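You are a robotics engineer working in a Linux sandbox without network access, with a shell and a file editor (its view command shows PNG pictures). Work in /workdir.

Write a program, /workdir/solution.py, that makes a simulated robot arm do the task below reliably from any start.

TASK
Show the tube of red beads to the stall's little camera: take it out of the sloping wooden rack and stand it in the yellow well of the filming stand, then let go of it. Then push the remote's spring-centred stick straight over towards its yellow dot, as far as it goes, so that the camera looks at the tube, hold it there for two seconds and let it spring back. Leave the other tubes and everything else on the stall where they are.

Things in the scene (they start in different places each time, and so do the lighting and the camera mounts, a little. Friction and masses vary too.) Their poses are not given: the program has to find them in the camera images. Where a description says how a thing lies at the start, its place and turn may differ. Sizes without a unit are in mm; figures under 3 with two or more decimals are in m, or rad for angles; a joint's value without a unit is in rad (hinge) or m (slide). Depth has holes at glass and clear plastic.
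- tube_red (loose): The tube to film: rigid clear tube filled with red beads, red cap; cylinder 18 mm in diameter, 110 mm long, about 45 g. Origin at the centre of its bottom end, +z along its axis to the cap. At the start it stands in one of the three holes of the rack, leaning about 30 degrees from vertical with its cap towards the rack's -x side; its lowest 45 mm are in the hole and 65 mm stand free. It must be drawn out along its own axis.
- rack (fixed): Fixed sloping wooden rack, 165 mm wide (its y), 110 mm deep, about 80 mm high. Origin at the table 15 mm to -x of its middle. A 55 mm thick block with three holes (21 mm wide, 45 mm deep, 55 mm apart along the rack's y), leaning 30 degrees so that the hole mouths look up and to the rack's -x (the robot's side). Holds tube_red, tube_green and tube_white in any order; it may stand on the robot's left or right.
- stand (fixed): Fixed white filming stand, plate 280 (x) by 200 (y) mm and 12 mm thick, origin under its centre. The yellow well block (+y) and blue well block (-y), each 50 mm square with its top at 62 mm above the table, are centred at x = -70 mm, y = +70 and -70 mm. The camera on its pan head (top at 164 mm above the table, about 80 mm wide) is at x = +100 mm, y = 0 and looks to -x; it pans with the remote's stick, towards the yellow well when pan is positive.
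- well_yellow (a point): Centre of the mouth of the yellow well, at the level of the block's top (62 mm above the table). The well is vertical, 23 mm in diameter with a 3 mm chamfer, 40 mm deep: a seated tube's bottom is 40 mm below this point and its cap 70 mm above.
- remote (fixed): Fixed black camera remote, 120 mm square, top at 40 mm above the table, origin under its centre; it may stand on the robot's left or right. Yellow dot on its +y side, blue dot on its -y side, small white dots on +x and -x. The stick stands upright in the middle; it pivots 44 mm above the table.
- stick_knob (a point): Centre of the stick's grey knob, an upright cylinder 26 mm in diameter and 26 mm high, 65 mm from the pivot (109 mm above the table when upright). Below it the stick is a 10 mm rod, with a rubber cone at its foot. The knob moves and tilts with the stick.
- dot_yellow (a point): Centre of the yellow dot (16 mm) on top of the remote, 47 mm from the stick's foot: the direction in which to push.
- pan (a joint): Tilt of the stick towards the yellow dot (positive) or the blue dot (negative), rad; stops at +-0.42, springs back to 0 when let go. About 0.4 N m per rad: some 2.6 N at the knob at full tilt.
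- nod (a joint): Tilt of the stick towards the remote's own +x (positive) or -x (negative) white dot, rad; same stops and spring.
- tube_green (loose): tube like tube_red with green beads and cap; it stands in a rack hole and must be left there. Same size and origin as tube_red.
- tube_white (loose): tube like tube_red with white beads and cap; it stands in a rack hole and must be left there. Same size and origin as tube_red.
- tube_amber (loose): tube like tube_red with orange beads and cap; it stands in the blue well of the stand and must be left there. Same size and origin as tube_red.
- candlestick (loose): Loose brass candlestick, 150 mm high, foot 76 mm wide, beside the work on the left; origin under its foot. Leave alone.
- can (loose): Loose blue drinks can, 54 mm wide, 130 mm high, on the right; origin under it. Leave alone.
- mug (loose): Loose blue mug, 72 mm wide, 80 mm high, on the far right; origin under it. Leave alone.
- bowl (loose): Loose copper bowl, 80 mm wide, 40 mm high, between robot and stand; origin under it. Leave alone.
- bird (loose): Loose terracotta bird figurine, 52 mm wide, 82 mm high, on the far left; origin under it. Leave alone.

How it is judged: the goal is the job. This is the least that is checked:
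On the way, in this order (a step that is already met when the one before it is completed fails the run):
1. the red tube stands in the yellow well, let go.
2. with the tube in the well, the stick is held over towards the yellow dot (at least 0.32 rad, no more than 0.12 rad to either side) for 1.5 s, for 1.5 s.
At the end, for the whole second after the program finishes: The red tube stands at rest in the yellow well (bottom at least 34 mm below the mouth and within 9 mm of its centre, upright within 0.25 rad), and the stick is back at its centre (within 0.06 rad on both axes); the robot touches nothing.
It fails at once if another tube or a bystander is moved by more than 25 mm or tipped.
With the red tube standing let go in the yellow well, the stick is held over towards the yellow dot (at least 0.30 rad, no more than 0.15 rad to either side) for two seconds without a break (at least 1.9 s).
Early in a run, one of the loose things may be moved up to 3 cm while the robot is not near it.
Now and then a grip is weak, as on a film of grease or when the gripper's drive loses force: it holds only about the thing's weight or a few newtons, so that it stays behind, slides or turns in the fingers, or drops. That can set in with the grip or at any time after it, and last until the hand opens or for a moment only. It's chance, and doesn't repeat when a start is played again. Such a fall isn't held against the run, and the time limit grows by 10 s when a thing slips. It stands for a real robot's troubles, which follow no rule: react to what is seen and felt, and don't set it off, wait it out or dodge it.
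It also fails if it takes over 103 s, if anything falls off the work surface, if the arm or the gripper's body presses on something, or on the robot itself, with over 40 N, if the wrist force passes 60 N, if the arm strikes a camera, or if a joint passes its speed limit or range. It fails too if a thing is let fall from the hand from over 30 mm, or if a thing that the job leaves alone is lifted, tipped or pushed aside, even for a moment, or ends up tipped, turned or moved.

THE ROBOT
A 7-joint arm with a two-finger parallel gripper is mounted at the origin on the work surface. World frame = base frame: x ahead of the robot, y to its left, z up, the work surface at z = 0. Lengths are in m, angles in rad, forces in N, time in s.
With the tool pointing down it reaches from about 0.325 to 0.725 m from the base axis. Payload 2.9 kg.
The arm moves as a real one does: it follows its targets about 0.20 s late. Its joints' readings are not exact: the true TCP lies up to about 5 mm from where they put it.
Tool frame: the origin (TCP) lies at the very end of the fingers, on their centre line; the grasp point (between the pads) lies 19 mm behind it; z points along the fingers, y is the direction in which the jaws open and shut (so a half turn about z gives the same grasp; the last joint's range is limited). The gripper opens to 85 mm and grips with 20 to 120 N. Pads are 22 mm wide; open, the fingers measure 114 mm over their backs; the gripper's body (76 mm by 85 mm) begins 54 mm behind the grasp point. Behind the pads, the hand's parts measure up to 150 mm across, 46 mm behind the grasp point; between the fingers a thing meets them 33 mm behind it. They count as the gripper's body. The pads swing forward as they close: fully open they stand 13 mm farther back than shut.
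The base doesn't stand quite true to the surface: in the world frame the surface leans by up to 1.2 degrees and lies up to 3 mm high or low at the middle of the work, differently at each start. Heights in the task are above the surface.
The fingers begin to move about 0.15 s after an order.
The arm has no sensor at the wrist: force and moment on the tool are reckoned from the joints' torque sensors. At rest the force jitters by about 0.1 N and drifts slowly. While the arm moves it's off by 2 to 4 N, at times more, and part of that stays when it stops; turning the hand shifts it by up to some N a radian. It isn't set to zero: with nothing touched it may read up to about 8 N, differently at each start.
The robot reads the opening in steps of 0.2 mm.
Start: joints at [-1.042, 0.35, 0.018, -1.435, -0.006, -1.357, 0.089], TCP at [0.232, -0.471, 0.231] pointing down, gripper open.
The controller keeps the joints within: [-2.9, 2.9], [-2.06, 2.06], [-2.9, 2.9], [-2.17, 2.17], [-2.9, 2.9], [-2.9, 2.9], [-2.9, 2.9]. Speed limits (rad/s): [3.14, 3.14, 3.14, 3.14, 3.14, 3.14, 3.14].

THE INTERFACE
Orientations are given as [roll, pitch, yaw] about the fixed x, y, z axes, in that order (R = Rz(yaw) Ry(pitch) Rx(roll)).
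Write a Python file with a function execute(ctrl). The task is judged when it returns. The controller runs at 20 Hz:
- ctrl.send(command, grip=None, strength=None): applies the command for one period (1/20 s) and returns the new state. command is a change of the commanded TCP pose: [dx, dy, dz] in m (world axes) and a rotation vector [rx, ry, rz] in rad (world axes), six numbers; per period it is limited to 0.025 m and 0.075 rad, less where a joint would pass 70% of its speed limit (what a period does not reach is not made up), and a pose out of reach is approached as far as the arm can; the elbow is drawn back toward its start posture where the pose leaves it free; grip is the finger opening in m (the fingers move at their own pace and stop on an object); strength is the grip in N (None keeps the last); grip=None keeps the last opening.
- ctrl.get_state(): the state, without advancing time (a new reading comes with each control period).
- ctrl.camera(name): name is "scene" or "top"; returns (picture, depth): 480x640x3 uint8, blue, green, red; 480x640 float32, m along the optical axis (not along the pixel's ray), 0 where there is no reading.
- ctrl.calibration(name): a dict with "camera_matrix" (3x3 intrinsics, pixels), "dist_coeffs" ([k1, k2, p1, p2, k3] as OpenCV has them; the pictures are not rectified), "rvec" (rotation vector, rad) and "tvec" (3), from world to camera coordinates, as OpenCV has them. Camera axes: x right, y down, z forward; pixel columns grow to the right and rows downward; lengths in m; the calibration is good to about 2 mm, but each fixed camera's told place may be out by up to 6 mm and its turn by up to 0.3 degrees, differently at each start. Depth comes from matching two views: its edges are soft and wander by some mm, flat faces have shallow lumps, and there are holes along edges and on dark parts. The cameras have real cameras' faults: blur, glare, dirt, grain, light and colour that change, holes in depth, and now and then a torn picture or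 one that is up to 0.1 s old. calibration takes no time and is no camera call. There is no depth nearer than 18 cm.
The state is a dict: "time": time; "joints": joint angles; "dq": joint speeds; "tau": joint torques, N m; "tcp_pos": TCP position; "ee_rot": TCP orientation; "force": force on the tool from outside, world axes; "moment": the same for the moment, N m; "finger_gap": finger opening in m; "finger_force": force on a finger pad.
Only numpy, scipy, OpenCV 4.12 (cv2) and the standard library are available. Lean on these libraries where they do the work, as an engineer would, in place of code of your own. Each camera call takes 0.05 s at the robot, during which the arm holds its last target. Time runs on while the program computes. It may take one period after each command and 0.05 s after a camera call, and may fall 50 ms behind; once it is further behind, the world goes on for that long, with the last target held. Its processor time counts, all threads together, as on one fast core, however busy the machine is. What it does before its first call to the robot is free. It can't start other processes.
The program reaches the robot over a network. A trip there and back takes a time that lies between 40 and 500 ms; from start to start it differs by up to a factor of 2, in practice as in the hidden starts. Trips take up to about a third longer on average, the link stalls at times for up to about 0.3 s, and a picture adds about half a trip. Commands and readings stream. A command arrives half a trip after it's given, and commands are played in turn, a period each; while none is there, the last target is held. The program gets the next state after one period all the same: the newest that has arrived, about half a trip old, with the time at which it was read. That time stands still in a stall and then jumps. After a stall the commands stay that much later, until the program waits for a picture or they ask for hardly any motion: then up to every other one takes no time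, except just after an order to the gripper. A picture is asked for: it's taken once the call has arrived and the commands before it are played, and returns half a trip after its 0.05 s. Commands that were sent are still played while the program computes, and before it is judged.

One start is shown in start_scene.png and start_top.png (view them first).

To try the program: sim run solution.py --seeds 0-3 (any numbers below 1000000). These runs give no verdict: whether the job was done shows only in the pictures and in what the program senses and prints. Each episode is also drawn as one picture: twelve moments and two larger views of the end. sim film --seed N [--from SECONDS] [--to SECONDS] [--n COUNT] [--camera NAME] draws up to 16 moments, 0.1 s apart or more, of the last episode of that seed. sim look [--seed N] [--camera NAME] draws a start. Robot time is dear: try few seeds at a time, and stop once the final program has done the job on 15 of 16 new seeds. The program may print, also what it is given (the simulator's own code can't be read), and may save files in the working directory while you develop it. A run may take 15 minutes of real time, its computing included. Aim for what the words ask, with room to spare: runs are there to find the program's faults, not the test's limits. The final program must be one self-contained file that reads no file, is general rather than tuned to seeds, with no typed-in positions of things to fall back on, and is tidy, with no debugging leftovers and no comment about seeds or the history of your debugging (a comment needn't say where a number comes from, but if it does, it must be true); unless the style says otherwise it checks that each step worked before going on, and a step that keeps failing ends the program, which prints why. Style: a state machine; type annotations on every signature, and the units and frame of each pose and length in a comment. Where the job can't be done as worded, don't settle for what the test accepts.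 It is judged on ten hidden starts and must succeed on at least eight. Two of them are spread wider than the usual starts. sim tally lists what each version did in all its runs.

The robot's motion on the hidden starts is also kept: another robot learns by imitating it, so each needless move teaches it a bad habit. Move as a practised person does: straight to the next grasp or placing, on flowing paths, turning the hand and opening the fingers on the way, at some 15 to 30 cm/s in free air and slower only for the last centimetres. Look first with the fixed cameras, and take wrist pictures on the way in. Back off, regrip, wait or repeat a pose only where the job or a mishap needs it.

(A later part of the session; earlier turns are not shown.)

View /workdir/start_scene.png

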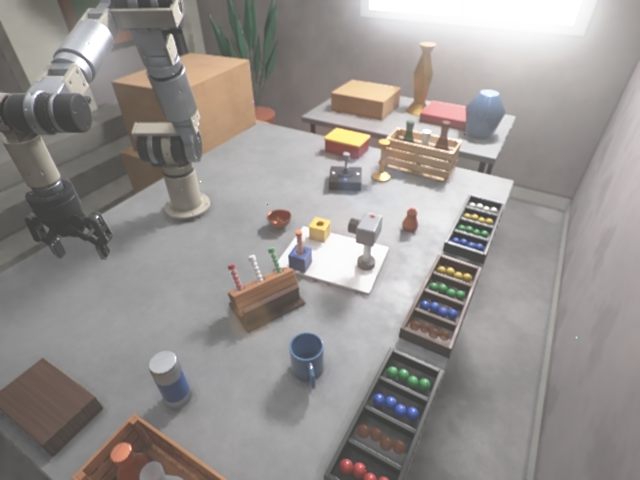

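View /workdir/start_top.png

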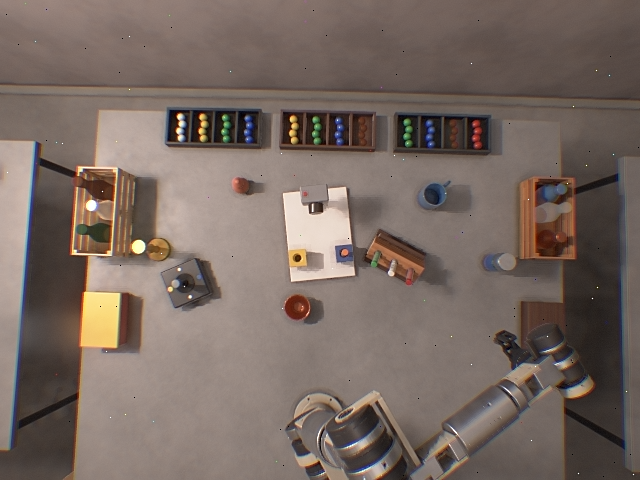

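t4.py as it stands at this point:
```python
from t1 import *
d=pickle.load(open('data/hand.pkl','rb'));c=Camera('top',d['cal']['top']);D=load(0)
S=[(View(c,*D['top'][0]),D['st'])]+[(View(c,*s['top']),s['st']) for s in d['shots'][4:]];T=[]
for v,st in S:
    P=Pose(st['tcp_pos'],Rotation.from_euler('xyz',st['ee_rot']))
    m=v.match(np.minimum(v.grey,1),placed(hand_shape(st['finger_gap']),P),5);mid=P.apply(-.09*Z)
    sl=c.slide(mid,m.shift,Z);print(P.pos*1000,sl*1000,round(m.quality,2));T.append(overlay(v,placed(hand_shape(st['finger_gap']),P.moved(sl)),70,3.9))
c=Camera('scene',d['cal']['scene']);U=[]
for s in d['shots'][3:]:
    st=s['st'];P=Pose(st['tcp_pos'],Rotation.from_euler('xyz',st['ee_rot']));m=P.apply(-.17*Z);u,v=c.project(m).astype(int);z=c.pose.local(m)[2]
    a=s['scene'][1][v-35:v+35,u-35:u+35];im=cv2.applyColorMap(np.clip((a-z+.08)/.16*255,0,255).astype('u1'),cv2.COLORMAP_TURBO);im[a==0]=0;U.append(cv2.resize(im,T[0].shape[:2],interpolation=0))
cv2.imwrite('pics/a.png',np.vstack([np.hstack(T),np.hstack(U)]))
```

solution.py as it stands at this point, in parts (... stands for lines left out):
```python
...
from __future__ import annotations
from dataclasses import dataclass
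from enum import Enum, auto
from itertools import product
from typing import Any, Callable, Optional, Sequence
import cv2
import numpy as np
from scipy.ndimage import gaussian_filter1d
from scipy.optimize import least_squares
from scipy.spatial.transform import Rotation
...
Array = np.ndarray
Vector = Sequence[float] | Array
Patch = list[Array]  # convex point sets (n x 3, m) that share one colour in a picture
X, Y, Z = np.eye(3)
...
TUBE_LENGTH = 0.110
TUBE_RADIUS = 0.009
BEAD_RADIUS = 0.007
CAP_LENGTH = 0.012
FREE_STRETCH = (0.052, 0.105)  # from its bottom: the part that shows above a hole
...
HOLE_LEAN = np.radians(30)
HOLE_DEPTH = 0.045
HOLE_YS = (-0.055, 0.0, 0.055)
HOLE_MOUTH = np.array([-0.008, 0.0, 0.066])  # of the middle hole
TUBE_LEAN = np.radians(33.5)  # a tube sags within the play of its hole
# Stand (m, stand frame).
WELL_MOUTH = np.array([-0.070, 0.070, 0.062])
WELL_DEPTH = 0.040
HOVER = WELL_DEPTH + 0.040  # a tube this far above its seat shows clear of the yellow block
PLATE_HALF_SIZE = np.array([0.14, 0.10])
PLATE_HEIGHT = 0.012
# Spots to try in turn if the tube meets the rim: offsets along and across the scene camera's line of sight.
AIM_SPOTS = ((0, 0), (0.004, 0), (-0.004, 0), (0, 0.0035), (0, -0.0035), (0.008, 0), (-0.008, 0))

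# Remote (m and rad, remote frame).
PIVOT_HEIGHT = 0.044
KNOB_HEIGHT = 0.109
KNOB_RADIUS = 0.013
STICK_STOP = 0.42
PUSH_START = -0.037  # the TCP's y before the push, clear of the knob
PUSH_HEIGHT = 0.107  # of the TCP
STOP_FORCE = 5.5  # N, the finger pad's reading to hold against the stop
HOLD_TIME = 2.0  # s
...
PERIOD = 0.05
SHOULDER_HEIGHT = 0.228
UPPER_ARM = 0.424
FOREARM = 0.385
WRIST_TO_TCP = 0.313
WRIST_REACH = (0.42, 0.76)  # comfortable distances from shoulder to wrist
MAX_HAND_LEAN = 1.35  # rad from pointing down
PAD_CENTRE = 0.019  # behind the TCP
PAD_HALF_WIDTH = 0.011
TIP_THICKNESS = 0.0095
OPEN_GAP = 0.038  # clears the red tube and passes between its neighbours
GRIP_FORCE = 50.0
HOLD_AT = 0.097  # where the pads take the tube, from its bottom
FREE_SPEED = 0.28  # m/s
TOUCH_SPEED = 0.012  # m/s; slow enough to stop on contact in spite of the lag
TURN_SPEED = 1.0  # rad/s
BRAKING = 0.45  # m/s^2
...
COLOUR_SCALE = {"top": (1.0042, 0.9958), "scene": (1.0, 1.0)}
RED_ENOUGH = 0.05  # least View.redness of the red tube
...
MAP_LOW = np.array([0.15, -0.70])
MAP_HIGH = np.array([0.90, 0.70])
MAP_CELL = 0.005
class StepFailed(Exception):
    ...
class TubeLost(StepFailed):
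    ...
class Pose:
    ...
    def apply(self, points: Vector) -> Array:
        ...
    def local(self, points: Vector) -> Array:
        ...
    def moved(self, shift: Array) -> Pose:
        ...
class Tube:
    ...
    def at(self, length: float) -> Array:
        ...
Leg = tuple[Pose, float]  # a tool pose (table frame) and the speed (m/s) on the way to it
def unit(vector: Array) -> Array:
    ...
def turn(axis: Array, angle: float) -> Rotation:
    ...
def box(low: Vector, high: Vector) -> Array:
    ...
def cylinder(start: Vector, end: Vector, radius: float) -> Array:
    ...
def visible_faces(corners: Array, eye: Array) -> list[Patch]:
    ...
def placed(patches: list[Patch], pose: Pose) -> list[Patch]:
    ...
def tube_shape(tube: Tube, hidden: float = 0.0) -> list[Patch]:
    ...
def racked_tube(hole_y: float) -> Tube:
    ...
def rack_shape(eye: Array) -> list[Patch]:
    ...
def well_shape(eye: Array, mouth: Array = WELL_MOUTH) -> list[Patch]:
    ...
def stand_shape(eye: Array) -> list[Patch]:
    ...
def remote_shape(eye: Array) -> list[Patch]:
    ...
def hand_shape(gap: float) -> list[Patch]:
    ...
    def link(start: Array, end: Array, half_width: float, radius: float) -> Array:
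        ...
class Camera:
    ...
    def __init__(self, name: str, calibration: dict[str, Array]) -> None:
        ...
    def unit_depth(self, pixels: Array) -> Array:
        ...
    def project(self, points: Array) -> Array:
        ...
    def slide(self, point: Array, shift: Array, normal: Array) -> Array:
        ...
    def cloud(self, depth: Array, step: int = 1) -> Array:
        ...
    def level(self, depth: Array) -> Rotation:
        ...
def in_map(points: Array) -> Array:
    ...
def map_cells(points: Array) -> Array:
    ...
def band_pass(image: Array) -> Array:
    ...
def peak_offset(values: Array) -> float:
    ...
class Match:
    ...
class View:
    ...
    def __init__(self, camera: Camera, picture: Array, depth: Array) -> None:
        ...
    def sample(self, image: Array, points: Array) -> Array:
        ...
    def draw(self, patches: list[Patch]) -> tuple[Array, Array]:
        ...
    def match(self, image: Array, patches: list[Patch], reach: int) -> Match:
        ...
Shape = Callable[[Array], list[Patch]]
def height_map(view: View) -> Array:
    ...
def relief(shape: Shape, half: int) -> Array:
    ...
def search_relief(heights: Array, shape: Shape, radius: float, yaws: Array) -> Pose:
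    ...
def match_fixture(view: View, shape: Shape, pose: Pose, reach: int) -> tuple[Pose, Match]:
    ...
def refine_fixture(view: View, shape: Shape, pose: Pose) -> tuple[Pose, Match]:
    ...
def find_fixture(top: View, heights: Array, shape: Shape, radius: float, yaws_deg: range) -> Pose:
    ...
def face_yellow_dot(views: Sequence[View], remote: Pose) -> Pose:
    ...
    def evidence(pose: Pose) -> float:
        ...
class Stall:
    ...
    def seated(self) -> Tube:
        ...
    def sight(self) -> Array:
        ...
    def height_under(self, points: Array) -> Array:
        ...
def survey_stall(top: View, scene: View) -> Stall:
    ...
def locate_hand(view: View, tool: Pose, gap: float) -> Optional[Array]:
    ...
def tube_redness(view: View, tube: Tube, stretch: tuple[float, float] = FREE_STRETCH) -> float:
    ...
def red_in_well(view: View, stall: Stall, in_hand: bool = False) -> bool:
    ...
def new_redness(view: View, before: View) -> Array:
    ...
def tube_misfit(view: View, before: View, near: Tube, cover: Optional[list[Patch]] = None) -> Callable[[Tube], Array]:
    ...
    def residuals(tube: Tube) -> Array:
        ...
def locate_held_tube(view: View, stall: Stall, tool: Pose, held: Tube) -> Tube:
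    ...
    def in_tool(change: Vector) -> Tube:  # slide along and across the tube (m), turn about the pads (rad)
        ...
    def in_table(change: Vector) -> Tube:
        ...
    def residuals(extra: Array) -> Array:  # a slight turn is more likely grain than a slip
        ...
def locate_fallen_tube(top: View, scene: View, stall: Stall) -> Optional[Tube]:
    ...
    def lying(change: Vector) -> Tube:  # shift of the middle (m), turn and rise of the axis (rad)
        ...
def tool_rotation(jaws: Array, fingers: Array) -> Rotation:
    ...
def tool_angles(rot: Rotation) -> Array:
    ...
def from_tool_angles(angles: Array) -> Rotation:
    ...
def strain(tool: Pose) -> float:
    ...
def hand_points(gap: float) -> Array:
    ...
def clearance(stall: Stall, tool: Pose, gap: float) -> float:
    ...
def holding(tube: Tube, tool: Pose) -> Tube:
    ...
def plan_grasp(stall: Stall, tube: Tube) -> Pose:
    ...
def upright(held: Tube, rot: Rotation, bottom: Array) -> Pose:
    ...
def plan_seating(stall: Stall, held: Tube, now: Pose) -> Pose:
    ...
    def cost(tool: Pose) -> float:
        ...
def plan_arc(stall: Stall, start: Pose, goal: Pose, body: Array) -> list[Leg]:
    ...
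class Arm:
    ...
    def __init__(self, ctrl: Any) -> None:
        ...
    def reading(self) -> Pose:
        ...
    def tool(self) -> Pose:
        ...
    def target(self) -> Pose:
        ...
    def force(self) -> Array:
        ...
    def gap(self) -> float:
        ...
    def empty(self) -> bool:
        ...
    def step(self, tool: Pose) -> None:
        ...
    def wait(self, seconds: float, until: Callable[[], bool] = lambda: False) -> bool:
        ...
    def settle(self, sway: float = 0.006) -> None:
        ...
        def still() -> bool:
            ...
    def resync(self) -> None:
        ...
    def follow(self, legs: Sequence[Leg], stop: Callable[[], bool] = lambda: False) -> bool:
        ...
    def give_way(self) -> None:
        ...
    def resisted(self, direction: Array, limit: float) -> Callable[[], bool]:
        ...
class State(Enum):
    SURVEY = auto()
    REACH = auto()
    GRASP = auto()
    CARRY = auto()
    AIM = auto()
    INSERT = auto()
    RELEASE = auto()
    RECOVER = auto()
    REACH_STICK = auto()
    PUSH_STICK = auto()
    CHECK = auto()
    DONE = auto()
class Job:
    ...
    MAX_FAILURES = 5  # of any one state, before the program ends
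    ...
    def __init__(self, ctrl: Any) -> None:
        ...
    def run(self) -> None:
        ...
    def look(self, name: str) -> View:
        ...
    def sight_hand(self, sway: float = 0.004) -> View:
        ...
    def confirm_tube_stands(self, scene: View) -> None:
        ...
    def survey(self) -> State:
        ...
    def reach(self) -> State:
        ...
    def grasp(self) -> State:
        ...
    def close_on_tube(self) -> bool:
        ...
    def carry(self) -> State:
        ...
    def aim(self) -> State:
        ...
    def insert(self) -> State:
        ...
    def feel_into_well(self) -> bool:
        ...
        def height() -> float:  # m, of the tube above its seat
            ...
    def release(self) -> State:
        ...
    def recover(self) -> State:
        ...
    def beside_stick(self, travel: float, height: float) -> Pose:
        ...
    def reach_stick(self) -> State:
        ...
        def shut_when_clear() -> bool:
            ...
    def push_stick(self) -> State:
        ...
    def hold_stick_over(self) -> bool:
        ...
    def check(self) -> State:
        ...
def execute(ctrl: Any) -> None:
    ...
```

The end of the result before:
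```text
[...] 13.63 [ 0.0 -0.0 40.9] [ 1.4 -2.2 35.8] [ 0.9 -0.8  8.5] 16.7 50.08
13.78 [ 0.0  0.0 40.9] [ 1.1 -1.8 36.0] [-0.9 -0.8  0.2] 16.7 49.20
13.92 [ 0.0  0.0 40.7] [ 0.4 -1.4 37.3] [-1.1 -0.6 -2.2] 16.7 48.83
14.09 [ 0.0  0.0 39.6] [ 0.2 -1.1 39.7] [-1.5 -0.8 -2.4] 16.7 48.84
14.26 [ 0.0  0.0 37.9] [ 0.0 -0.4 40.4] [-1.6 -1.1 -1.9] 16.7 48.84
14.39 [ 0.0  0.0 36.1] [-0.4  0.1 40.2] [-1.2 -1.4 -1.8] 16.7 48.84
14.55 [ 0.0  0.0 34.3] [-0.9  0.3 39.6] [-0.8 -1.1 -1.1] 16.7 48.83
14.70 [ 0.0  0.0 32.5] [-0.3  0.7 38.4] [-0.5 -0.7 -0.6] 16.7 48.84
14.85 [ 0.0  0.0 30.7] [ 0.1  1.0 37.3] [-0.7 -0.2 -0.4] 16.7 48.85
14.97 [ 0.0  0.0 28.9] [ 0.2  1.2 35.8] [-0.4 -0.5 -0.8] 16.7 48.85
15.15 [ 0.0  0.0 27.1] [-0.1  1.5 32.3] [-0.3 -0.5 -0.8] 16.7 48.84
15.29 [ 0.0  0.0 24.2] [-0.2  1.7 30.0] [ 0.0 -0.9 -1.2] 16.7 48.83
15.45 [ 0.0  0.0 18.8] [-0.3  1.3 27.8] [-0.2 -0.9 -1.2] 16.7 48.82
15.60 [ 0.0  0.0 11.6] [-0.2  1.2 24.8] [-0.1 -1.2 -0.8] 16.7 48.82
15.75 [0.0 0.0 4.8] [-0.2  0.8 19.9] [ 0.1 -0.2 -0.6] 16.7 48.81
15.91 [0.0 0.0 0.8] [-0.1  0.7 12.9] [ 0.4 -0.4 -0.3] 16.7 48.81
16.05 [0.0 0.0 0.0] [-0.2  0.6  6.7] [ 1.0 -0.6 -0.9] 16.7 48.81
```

```bash
cd /workdir; sed -i 's/(0, 0.0035), (0, -0.0035), (0.008, 0), (-0.008, 0))/(0.008, 0), (-0.008, 0), (0, 0.0035), (0, -0.0035))/' solution.py; md5sum solution.py; sim run solution.py --seeds 2000-2015 | sed 's/peaks (.*limit)//' | grep -v printed:
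```

```text
2a7e1825a3a695b0460da9e527025d3f  solution.py
seed 2000: ran (26.07 s, 0.43 s of it while the program computed)
  : {'wrist_N': 14.26, 'joint_speed': 0.26}
    Done: the red tube stands in the yellow well and has been shown to the camera.
seed 2001: ran (27.5 s, 0.83 s of it while the program computed)
  : {'wrist_N': 17.18, 'joint_speed': 0.71}
    Done: the red tube stands in the yellow well and has been shown to the camera.
seed 2002: ran (26.36 s, 0.45 s of it while the program computed)
  : {'wrist_N': 15.12, 'joint_speed': 0.47}
    Done: the red tube stands in the yellow well and has been shown to the camera.
seed 2003: ran (40.1 s, 0.34 s of it while the program computed)
  : {'wrist_N': 26.38, 'joint_speed': 0.42}
    CHECK failed: the stick is not seen back at its centre.
    Done: the red tube stands in the yellow well and has been shown to the camera.
seed 2004: ran (27.72 s, 0.46 s of it while the program computed)
  : {'wrist_N': 19.24, 'joint_speed': 0.29}
    Done: the red tube stands in the yellow well and has been shown to the camera.
seed 2005: ran (31.43 s, 0.41 s of it while the program computed)
  : {'wrist_N': 19.73, 'joint_speed': 0.48}
    Done: the red tube stands in the yellow well and has been shown to the camera.
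seed 2006: ran (31.65 s, 0.45 s of it while the program computed)
  : {'wrist_N': 20.98, 'joint_speed': 0.22}
    Done: the red tube stands in the yellow well and has been shown to the camera.
seed 2007: ran (26.86 s, 0.47 s of it while the program computed)
  : {'wrist_N': 15.7, 'joint_speed': 0.33}
    Done: the red tube stands in the yellow well and has been shown to the camera.
seed 2008: ran (30.24 s, 0.57 s of it while the program computed)
  : {'wrist_N': 12.29, 'joint_speed': 0.22}
    Done: the red tube stands in the yellow well and has been shown to the camera.
seed 2009: ran (29.8 s, 0.69 s of it while the program computed)
  : {'wrist_N': 18.34, 'joint_speed': 0.24}
    Done: the red tube stands in the yellow well and has been shown to the camera.
seed 2010: ran (29.11 s, 0.56 s of it while the program computed)
  : {'wrist_N': 18.4, 'joint_speed': 0.32}
    Done: the red tube stands in the yellow well and has been shown to the camera.
seed 2011: ran (28.1 s, 0.41 s of it while the program computed)
  : {'wrist_N': 14.81, 'joint_speed': 0.3}
    Done: the red tube stands in the yellow well and has been shown to the camera.
seed 2012: ran (28.98 s, 0.42 s of it while the program computed)
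  : {'wrist_N': 17.08, 'joint_speed': 0.46}
    Done: the red tube stands in the yellow well and has been shown to the camera.
seed 2013: ran (28.74 s, 0.68 s of it while the program computed)
  : {'wrist_N': 20.07, 'joint_speed': 0.61}
    Done: the red tube stands in the yellow well and has been shown to the camera.
seed 2014: ran (30.57 s, 0.34 s of it while the program computed)
  : {'wrist_N': 17.68, 'joint_speed': 0.7}
    Done: the red tube stands in the yellow well and has been shown to the camera.
seed 2015: ran (29.59 s, 0.86 s of it while the program computed)
  : {'wrist_N': 16.71, 'joint_speed': 0.44}
    Done: the red tube stands in the yellow well and has been shown to the camera.
seed 2000 drawn, picture: /workdir/pics/film_85_2000.png
seed 2001 drawn, picture: /workdir/pics/film_85_2001.png
seed 2002 drawn, picture: /workdir/pics/film_85_2002.png
seed 2003 drawn, picture: /workdir/pics/film_85_2003.png
seed 2004 drawn, picture: /workdir/pics/film_85_2004.png
seed 2005 drawn, picture: /workdir/pics/film_85_2005.png
seed 2006 drawn, picture: /workdir/pics/film_85_2006.png
seed 2007 drawn, picture: /workdir/pics/film_85_2007.png
seed 2008 drawn, picture: /workdir/pics/film_85_2008.png
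seed 2009 drawn, picture: /workdir/pics/film_85_2009.png
seed 2010 drawn, picture: /workdir/pics/film_85_2010.png
seed 2011 drawn, picture: /workdir/pics/film_85_2011.png
seed 2012 drawn, picture: /workdir/pics/film_85_2012.png
seed 2013 drawn, picture: /workdir/pics/film_85_2013.png
seed 2014 drawn, picture: /workdir/pics/film_85_2014.png
seed 2015 drawn, picture: /workdir/pics/film_85_2015.png
16 run
```

```bash
cd /workdir; python3 - <<'E'
import cv2,numpy as np
A=[];B=[]
for s in range(2000,2016):
    im=cv2.imread(f'pics/film_85_{s}.png');a=cv2.resize(im[790:1090,700:1030],(480,436),interpolation=cv2.INTER_CUBIC);cv2.putText(a,str(s),(4,20),0,.7,(0,255,255),2);A.append(a)
cv2.imwrite('pics/a.png',np.vstack([np.hstack(A[i:i+4]) for i in range(0,16,4)]))
E
sim film --seed 2004 --from 20.5 --to 26 --n 12 --camera top | tee o2; cp $(awk '{print $2}' o2) pics/b.png; sim tally | tail -8
```

View /workdir/pics/a.png

View /workdir/pics/b.png

View /workdir/pics/film_85_2003.png

```text
picture: /workdir/pics/part_3_2004.png
version 11, dbg.py: 3 runs, on seeds 21,25-26; peak wrist force 20 N, highest fall 0 mm, largest shift of a thing to be left alone 0 mm
version 12, dbg.py: 4 runs, on seeds 12,14,33-34; peak wrist force 24 N, highest fall 160 mm, largest shift of a thing to be left alone 0 mm
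version 13, dbg.py: 3 runs, on seeds 14,33,35; peak wrist force 18 N, highest fall 157 mm, largest shift of a thing to be left alone 0 mm
version 14, solution.py: 8 runs, on seeds 1000-1007; peak wrist force 26 N, highest fall 1 mm, largest shift of a thing to be left alone 0 mm
version 15, dbg.py: 2 runs, on seeds 1002,1005; peak wrist force 25 N, highest fall 0 mm, largest shift of a thing to be left alone 0 mm
version 16, dbg.py: 3 runs, on seeds 29-30,32; peak wrist force 25 N, highest fall 0 mm, largest shift of a thing to be left alone 0 mm
version 17, dbg.py: 1 runs, on seeds 1002; peak wrist force 14 N, highest fall 0 mm, largest shift of a thing to be left alone 0 mm
version 18, solution.py as it stands: 16 runs, on seeds 2000-2015; peak wrist force 26 N, highest fall 0 mm, largest shift of a thing to be left alone 0 mm
```

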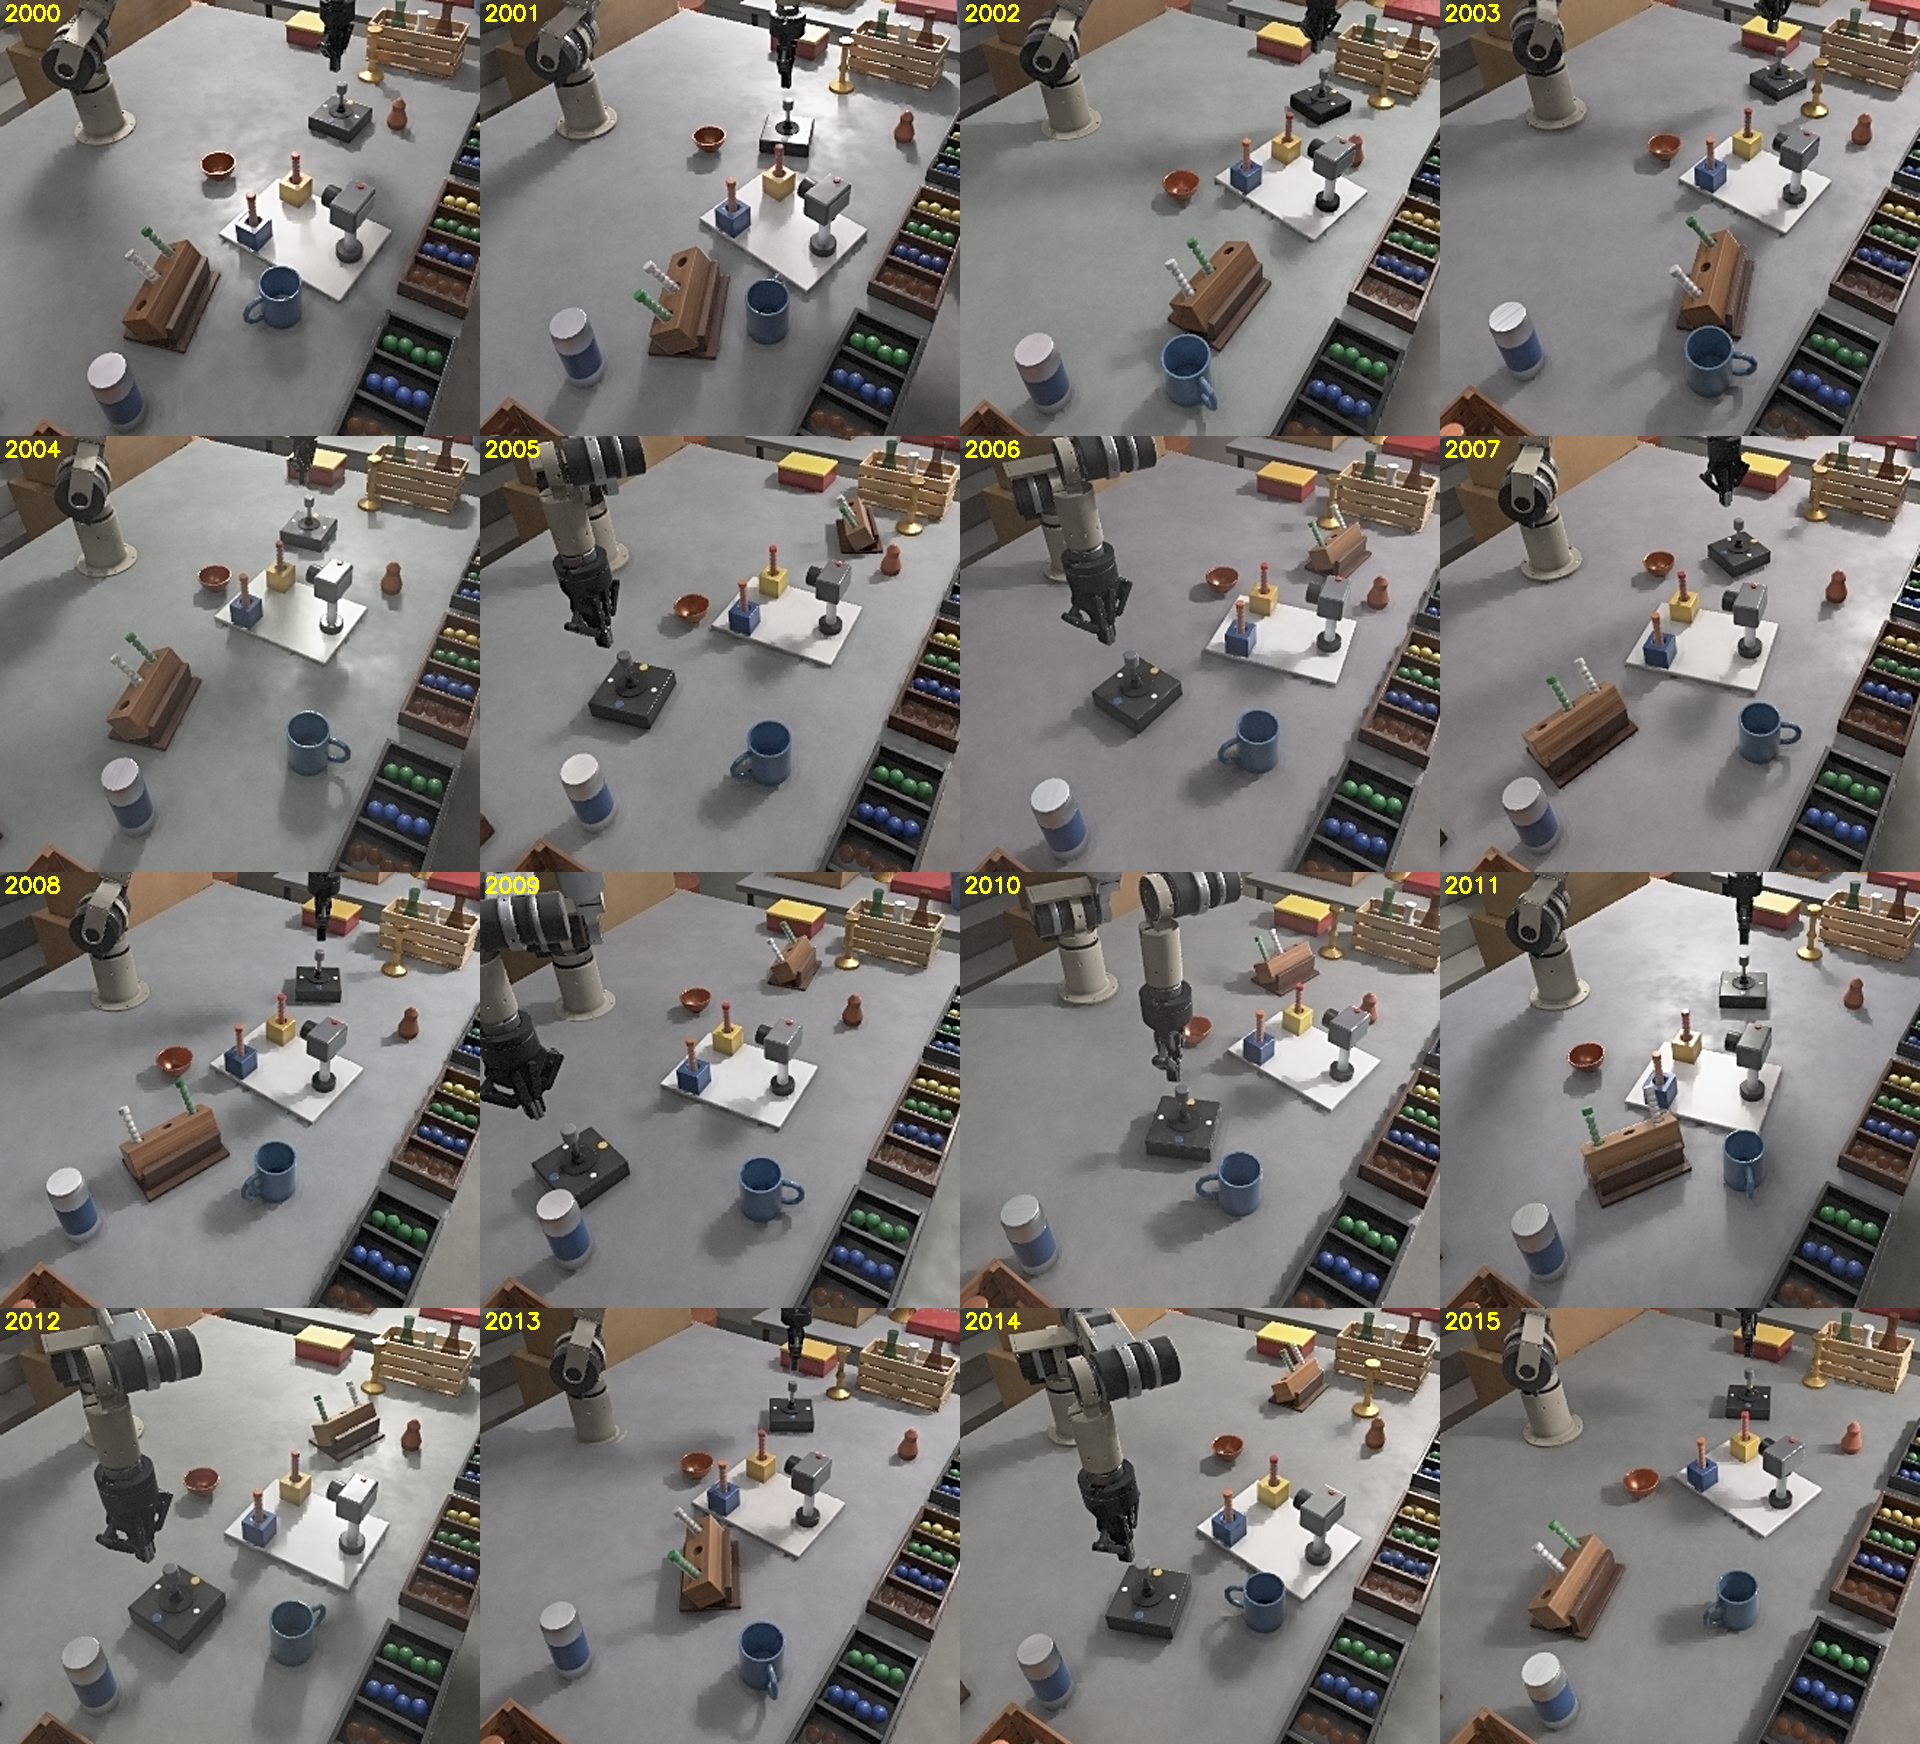

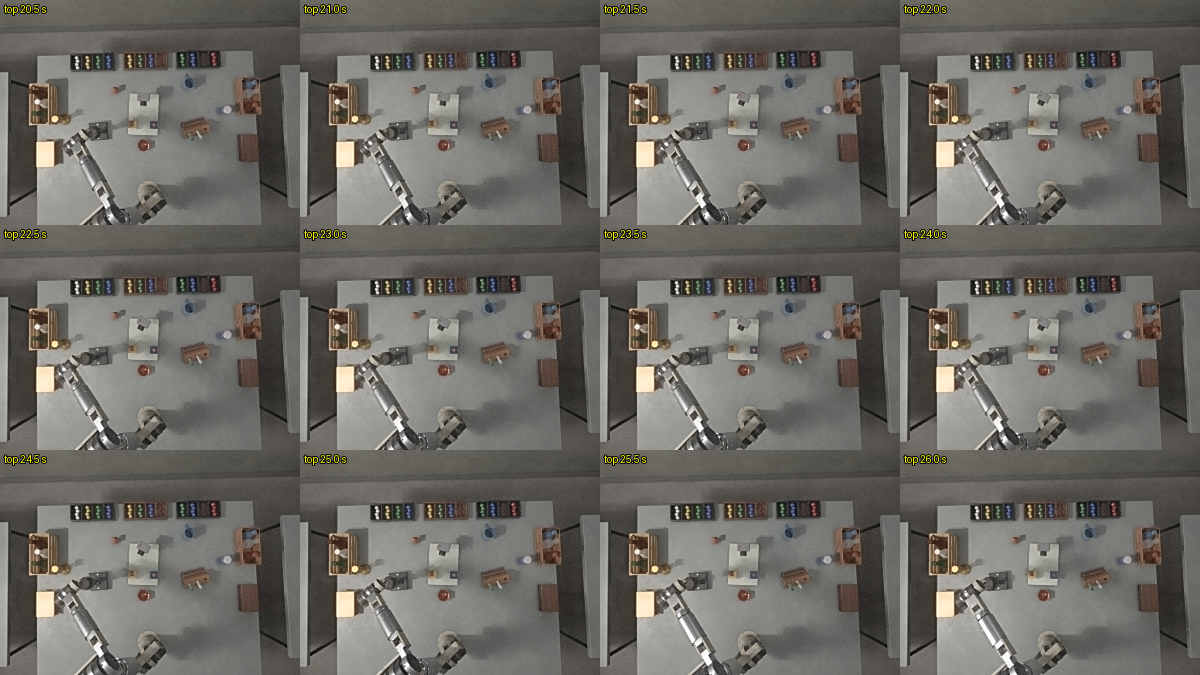

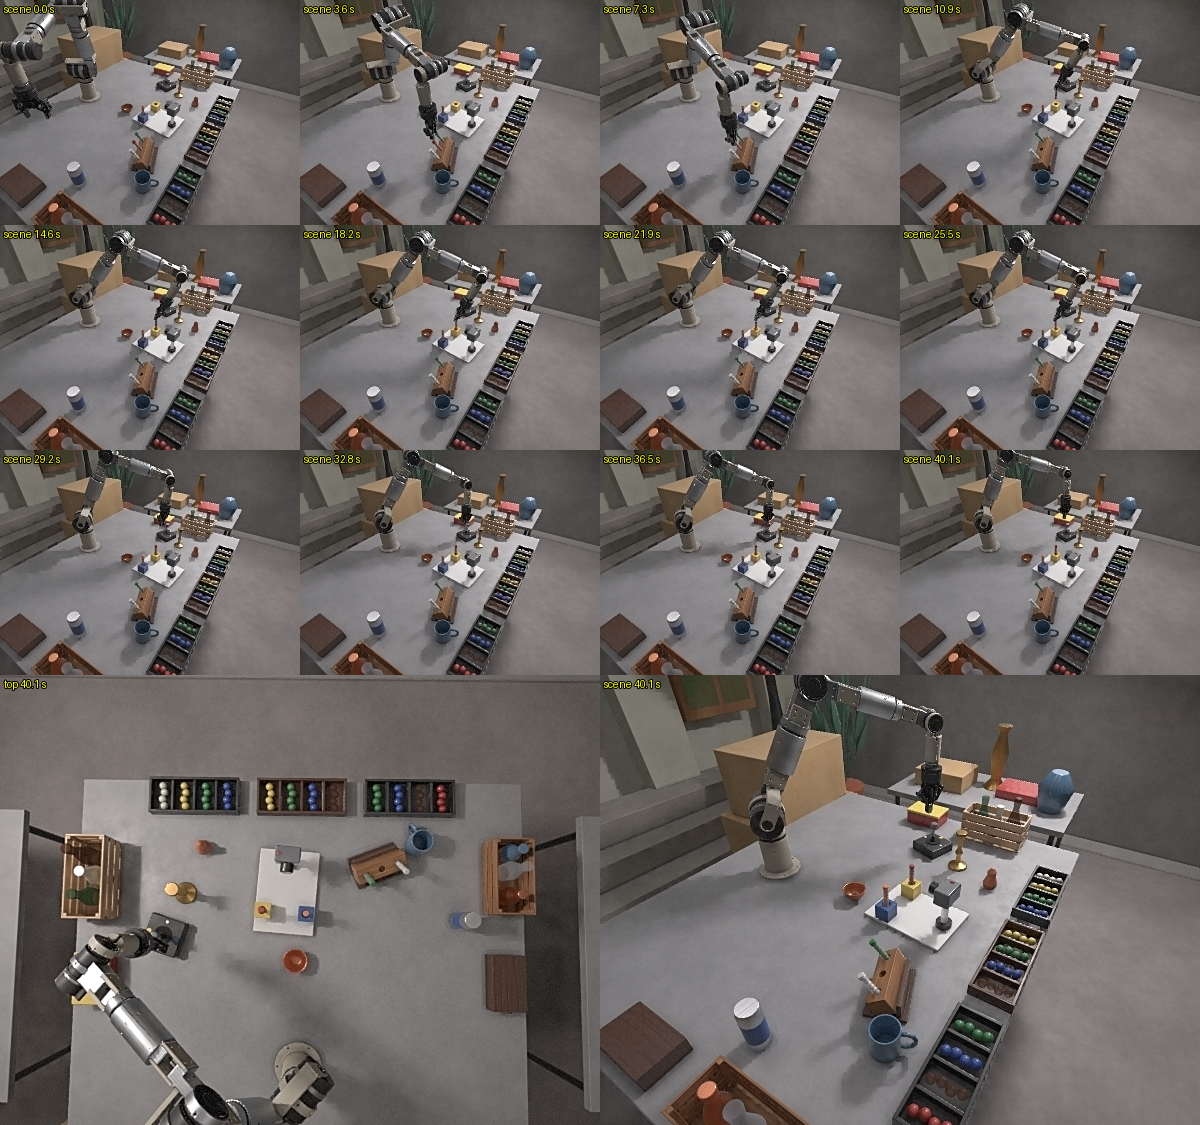

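```bash
cd /workdir; sim tally | head -12; md5sum solution.py
```

```text
versions 1-6: 25 runs
version 7, dbg.py: 2 runs, on seeds 16-17; peak wrist force 60 N, highest fall 0 mm, largest shift of a thing to be left alone 0 mm
version 8, dbg.py: 8 runs, on seeds 17-24; peak wrist force 20 N, highest fall 0 mm, largest shift of a thing to be left alone 0 mm
version 9, dbg.py: 6 runs, on seeds 17,21,25-28; peak wrist force 25 N, highest fall 1 mm, largest shift of a thing to be left alone 0 mm
version 10, dbg.py: 4 runs, on seeds 29-32; peak wrist force 38 N, highest fall 1 mm, largest shift of a thing to be left alone 0 mm
version 11, dbg.py: 3 runs, on seeds 21,25-26; peak wrist force 20 N, highest fall 0 mm, largest shift of a thing to be left alone 0 mm
version 12, dbg.py: 4 runs, on seeds 12,14,33-34; peak wrist force 24 N, highest fall 160 mm, largest shift of a thing to be left alone 0 mm
version 13, dbg.py: 3 runs, on seeds 14,33,35; peak wrist force 18 N, highest fall 157 mm, largest shift of a thing to be left alone 0 mm
version 14, solution.py: 8 runs, on seeds 1000-1007; peak wrist force 26 N, highest fall 1 mm, largest shift of a thing to be left alone 0 mm
version 15, dbg.py: 2 runs, on seeds 1002,1005; peak wrist force 25 N, highest fall 0 mm, largest shift of a thing to be left alone 0 mm
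version 16, dbg.py: 3 runs, on seeds 29-30,32; peak wrist force 25 N, highest fall 0 mm, largest shift of a thing to be left alone 0 mm
version 17, dbg.py: 1 runs, on seeds 1002; peak wrist force 14 N, highest fall 0 mm, largest shift of a thing to be left alone 0 mm
2a7e1825a3a695b0460da9e527025d3f  solution.py
```

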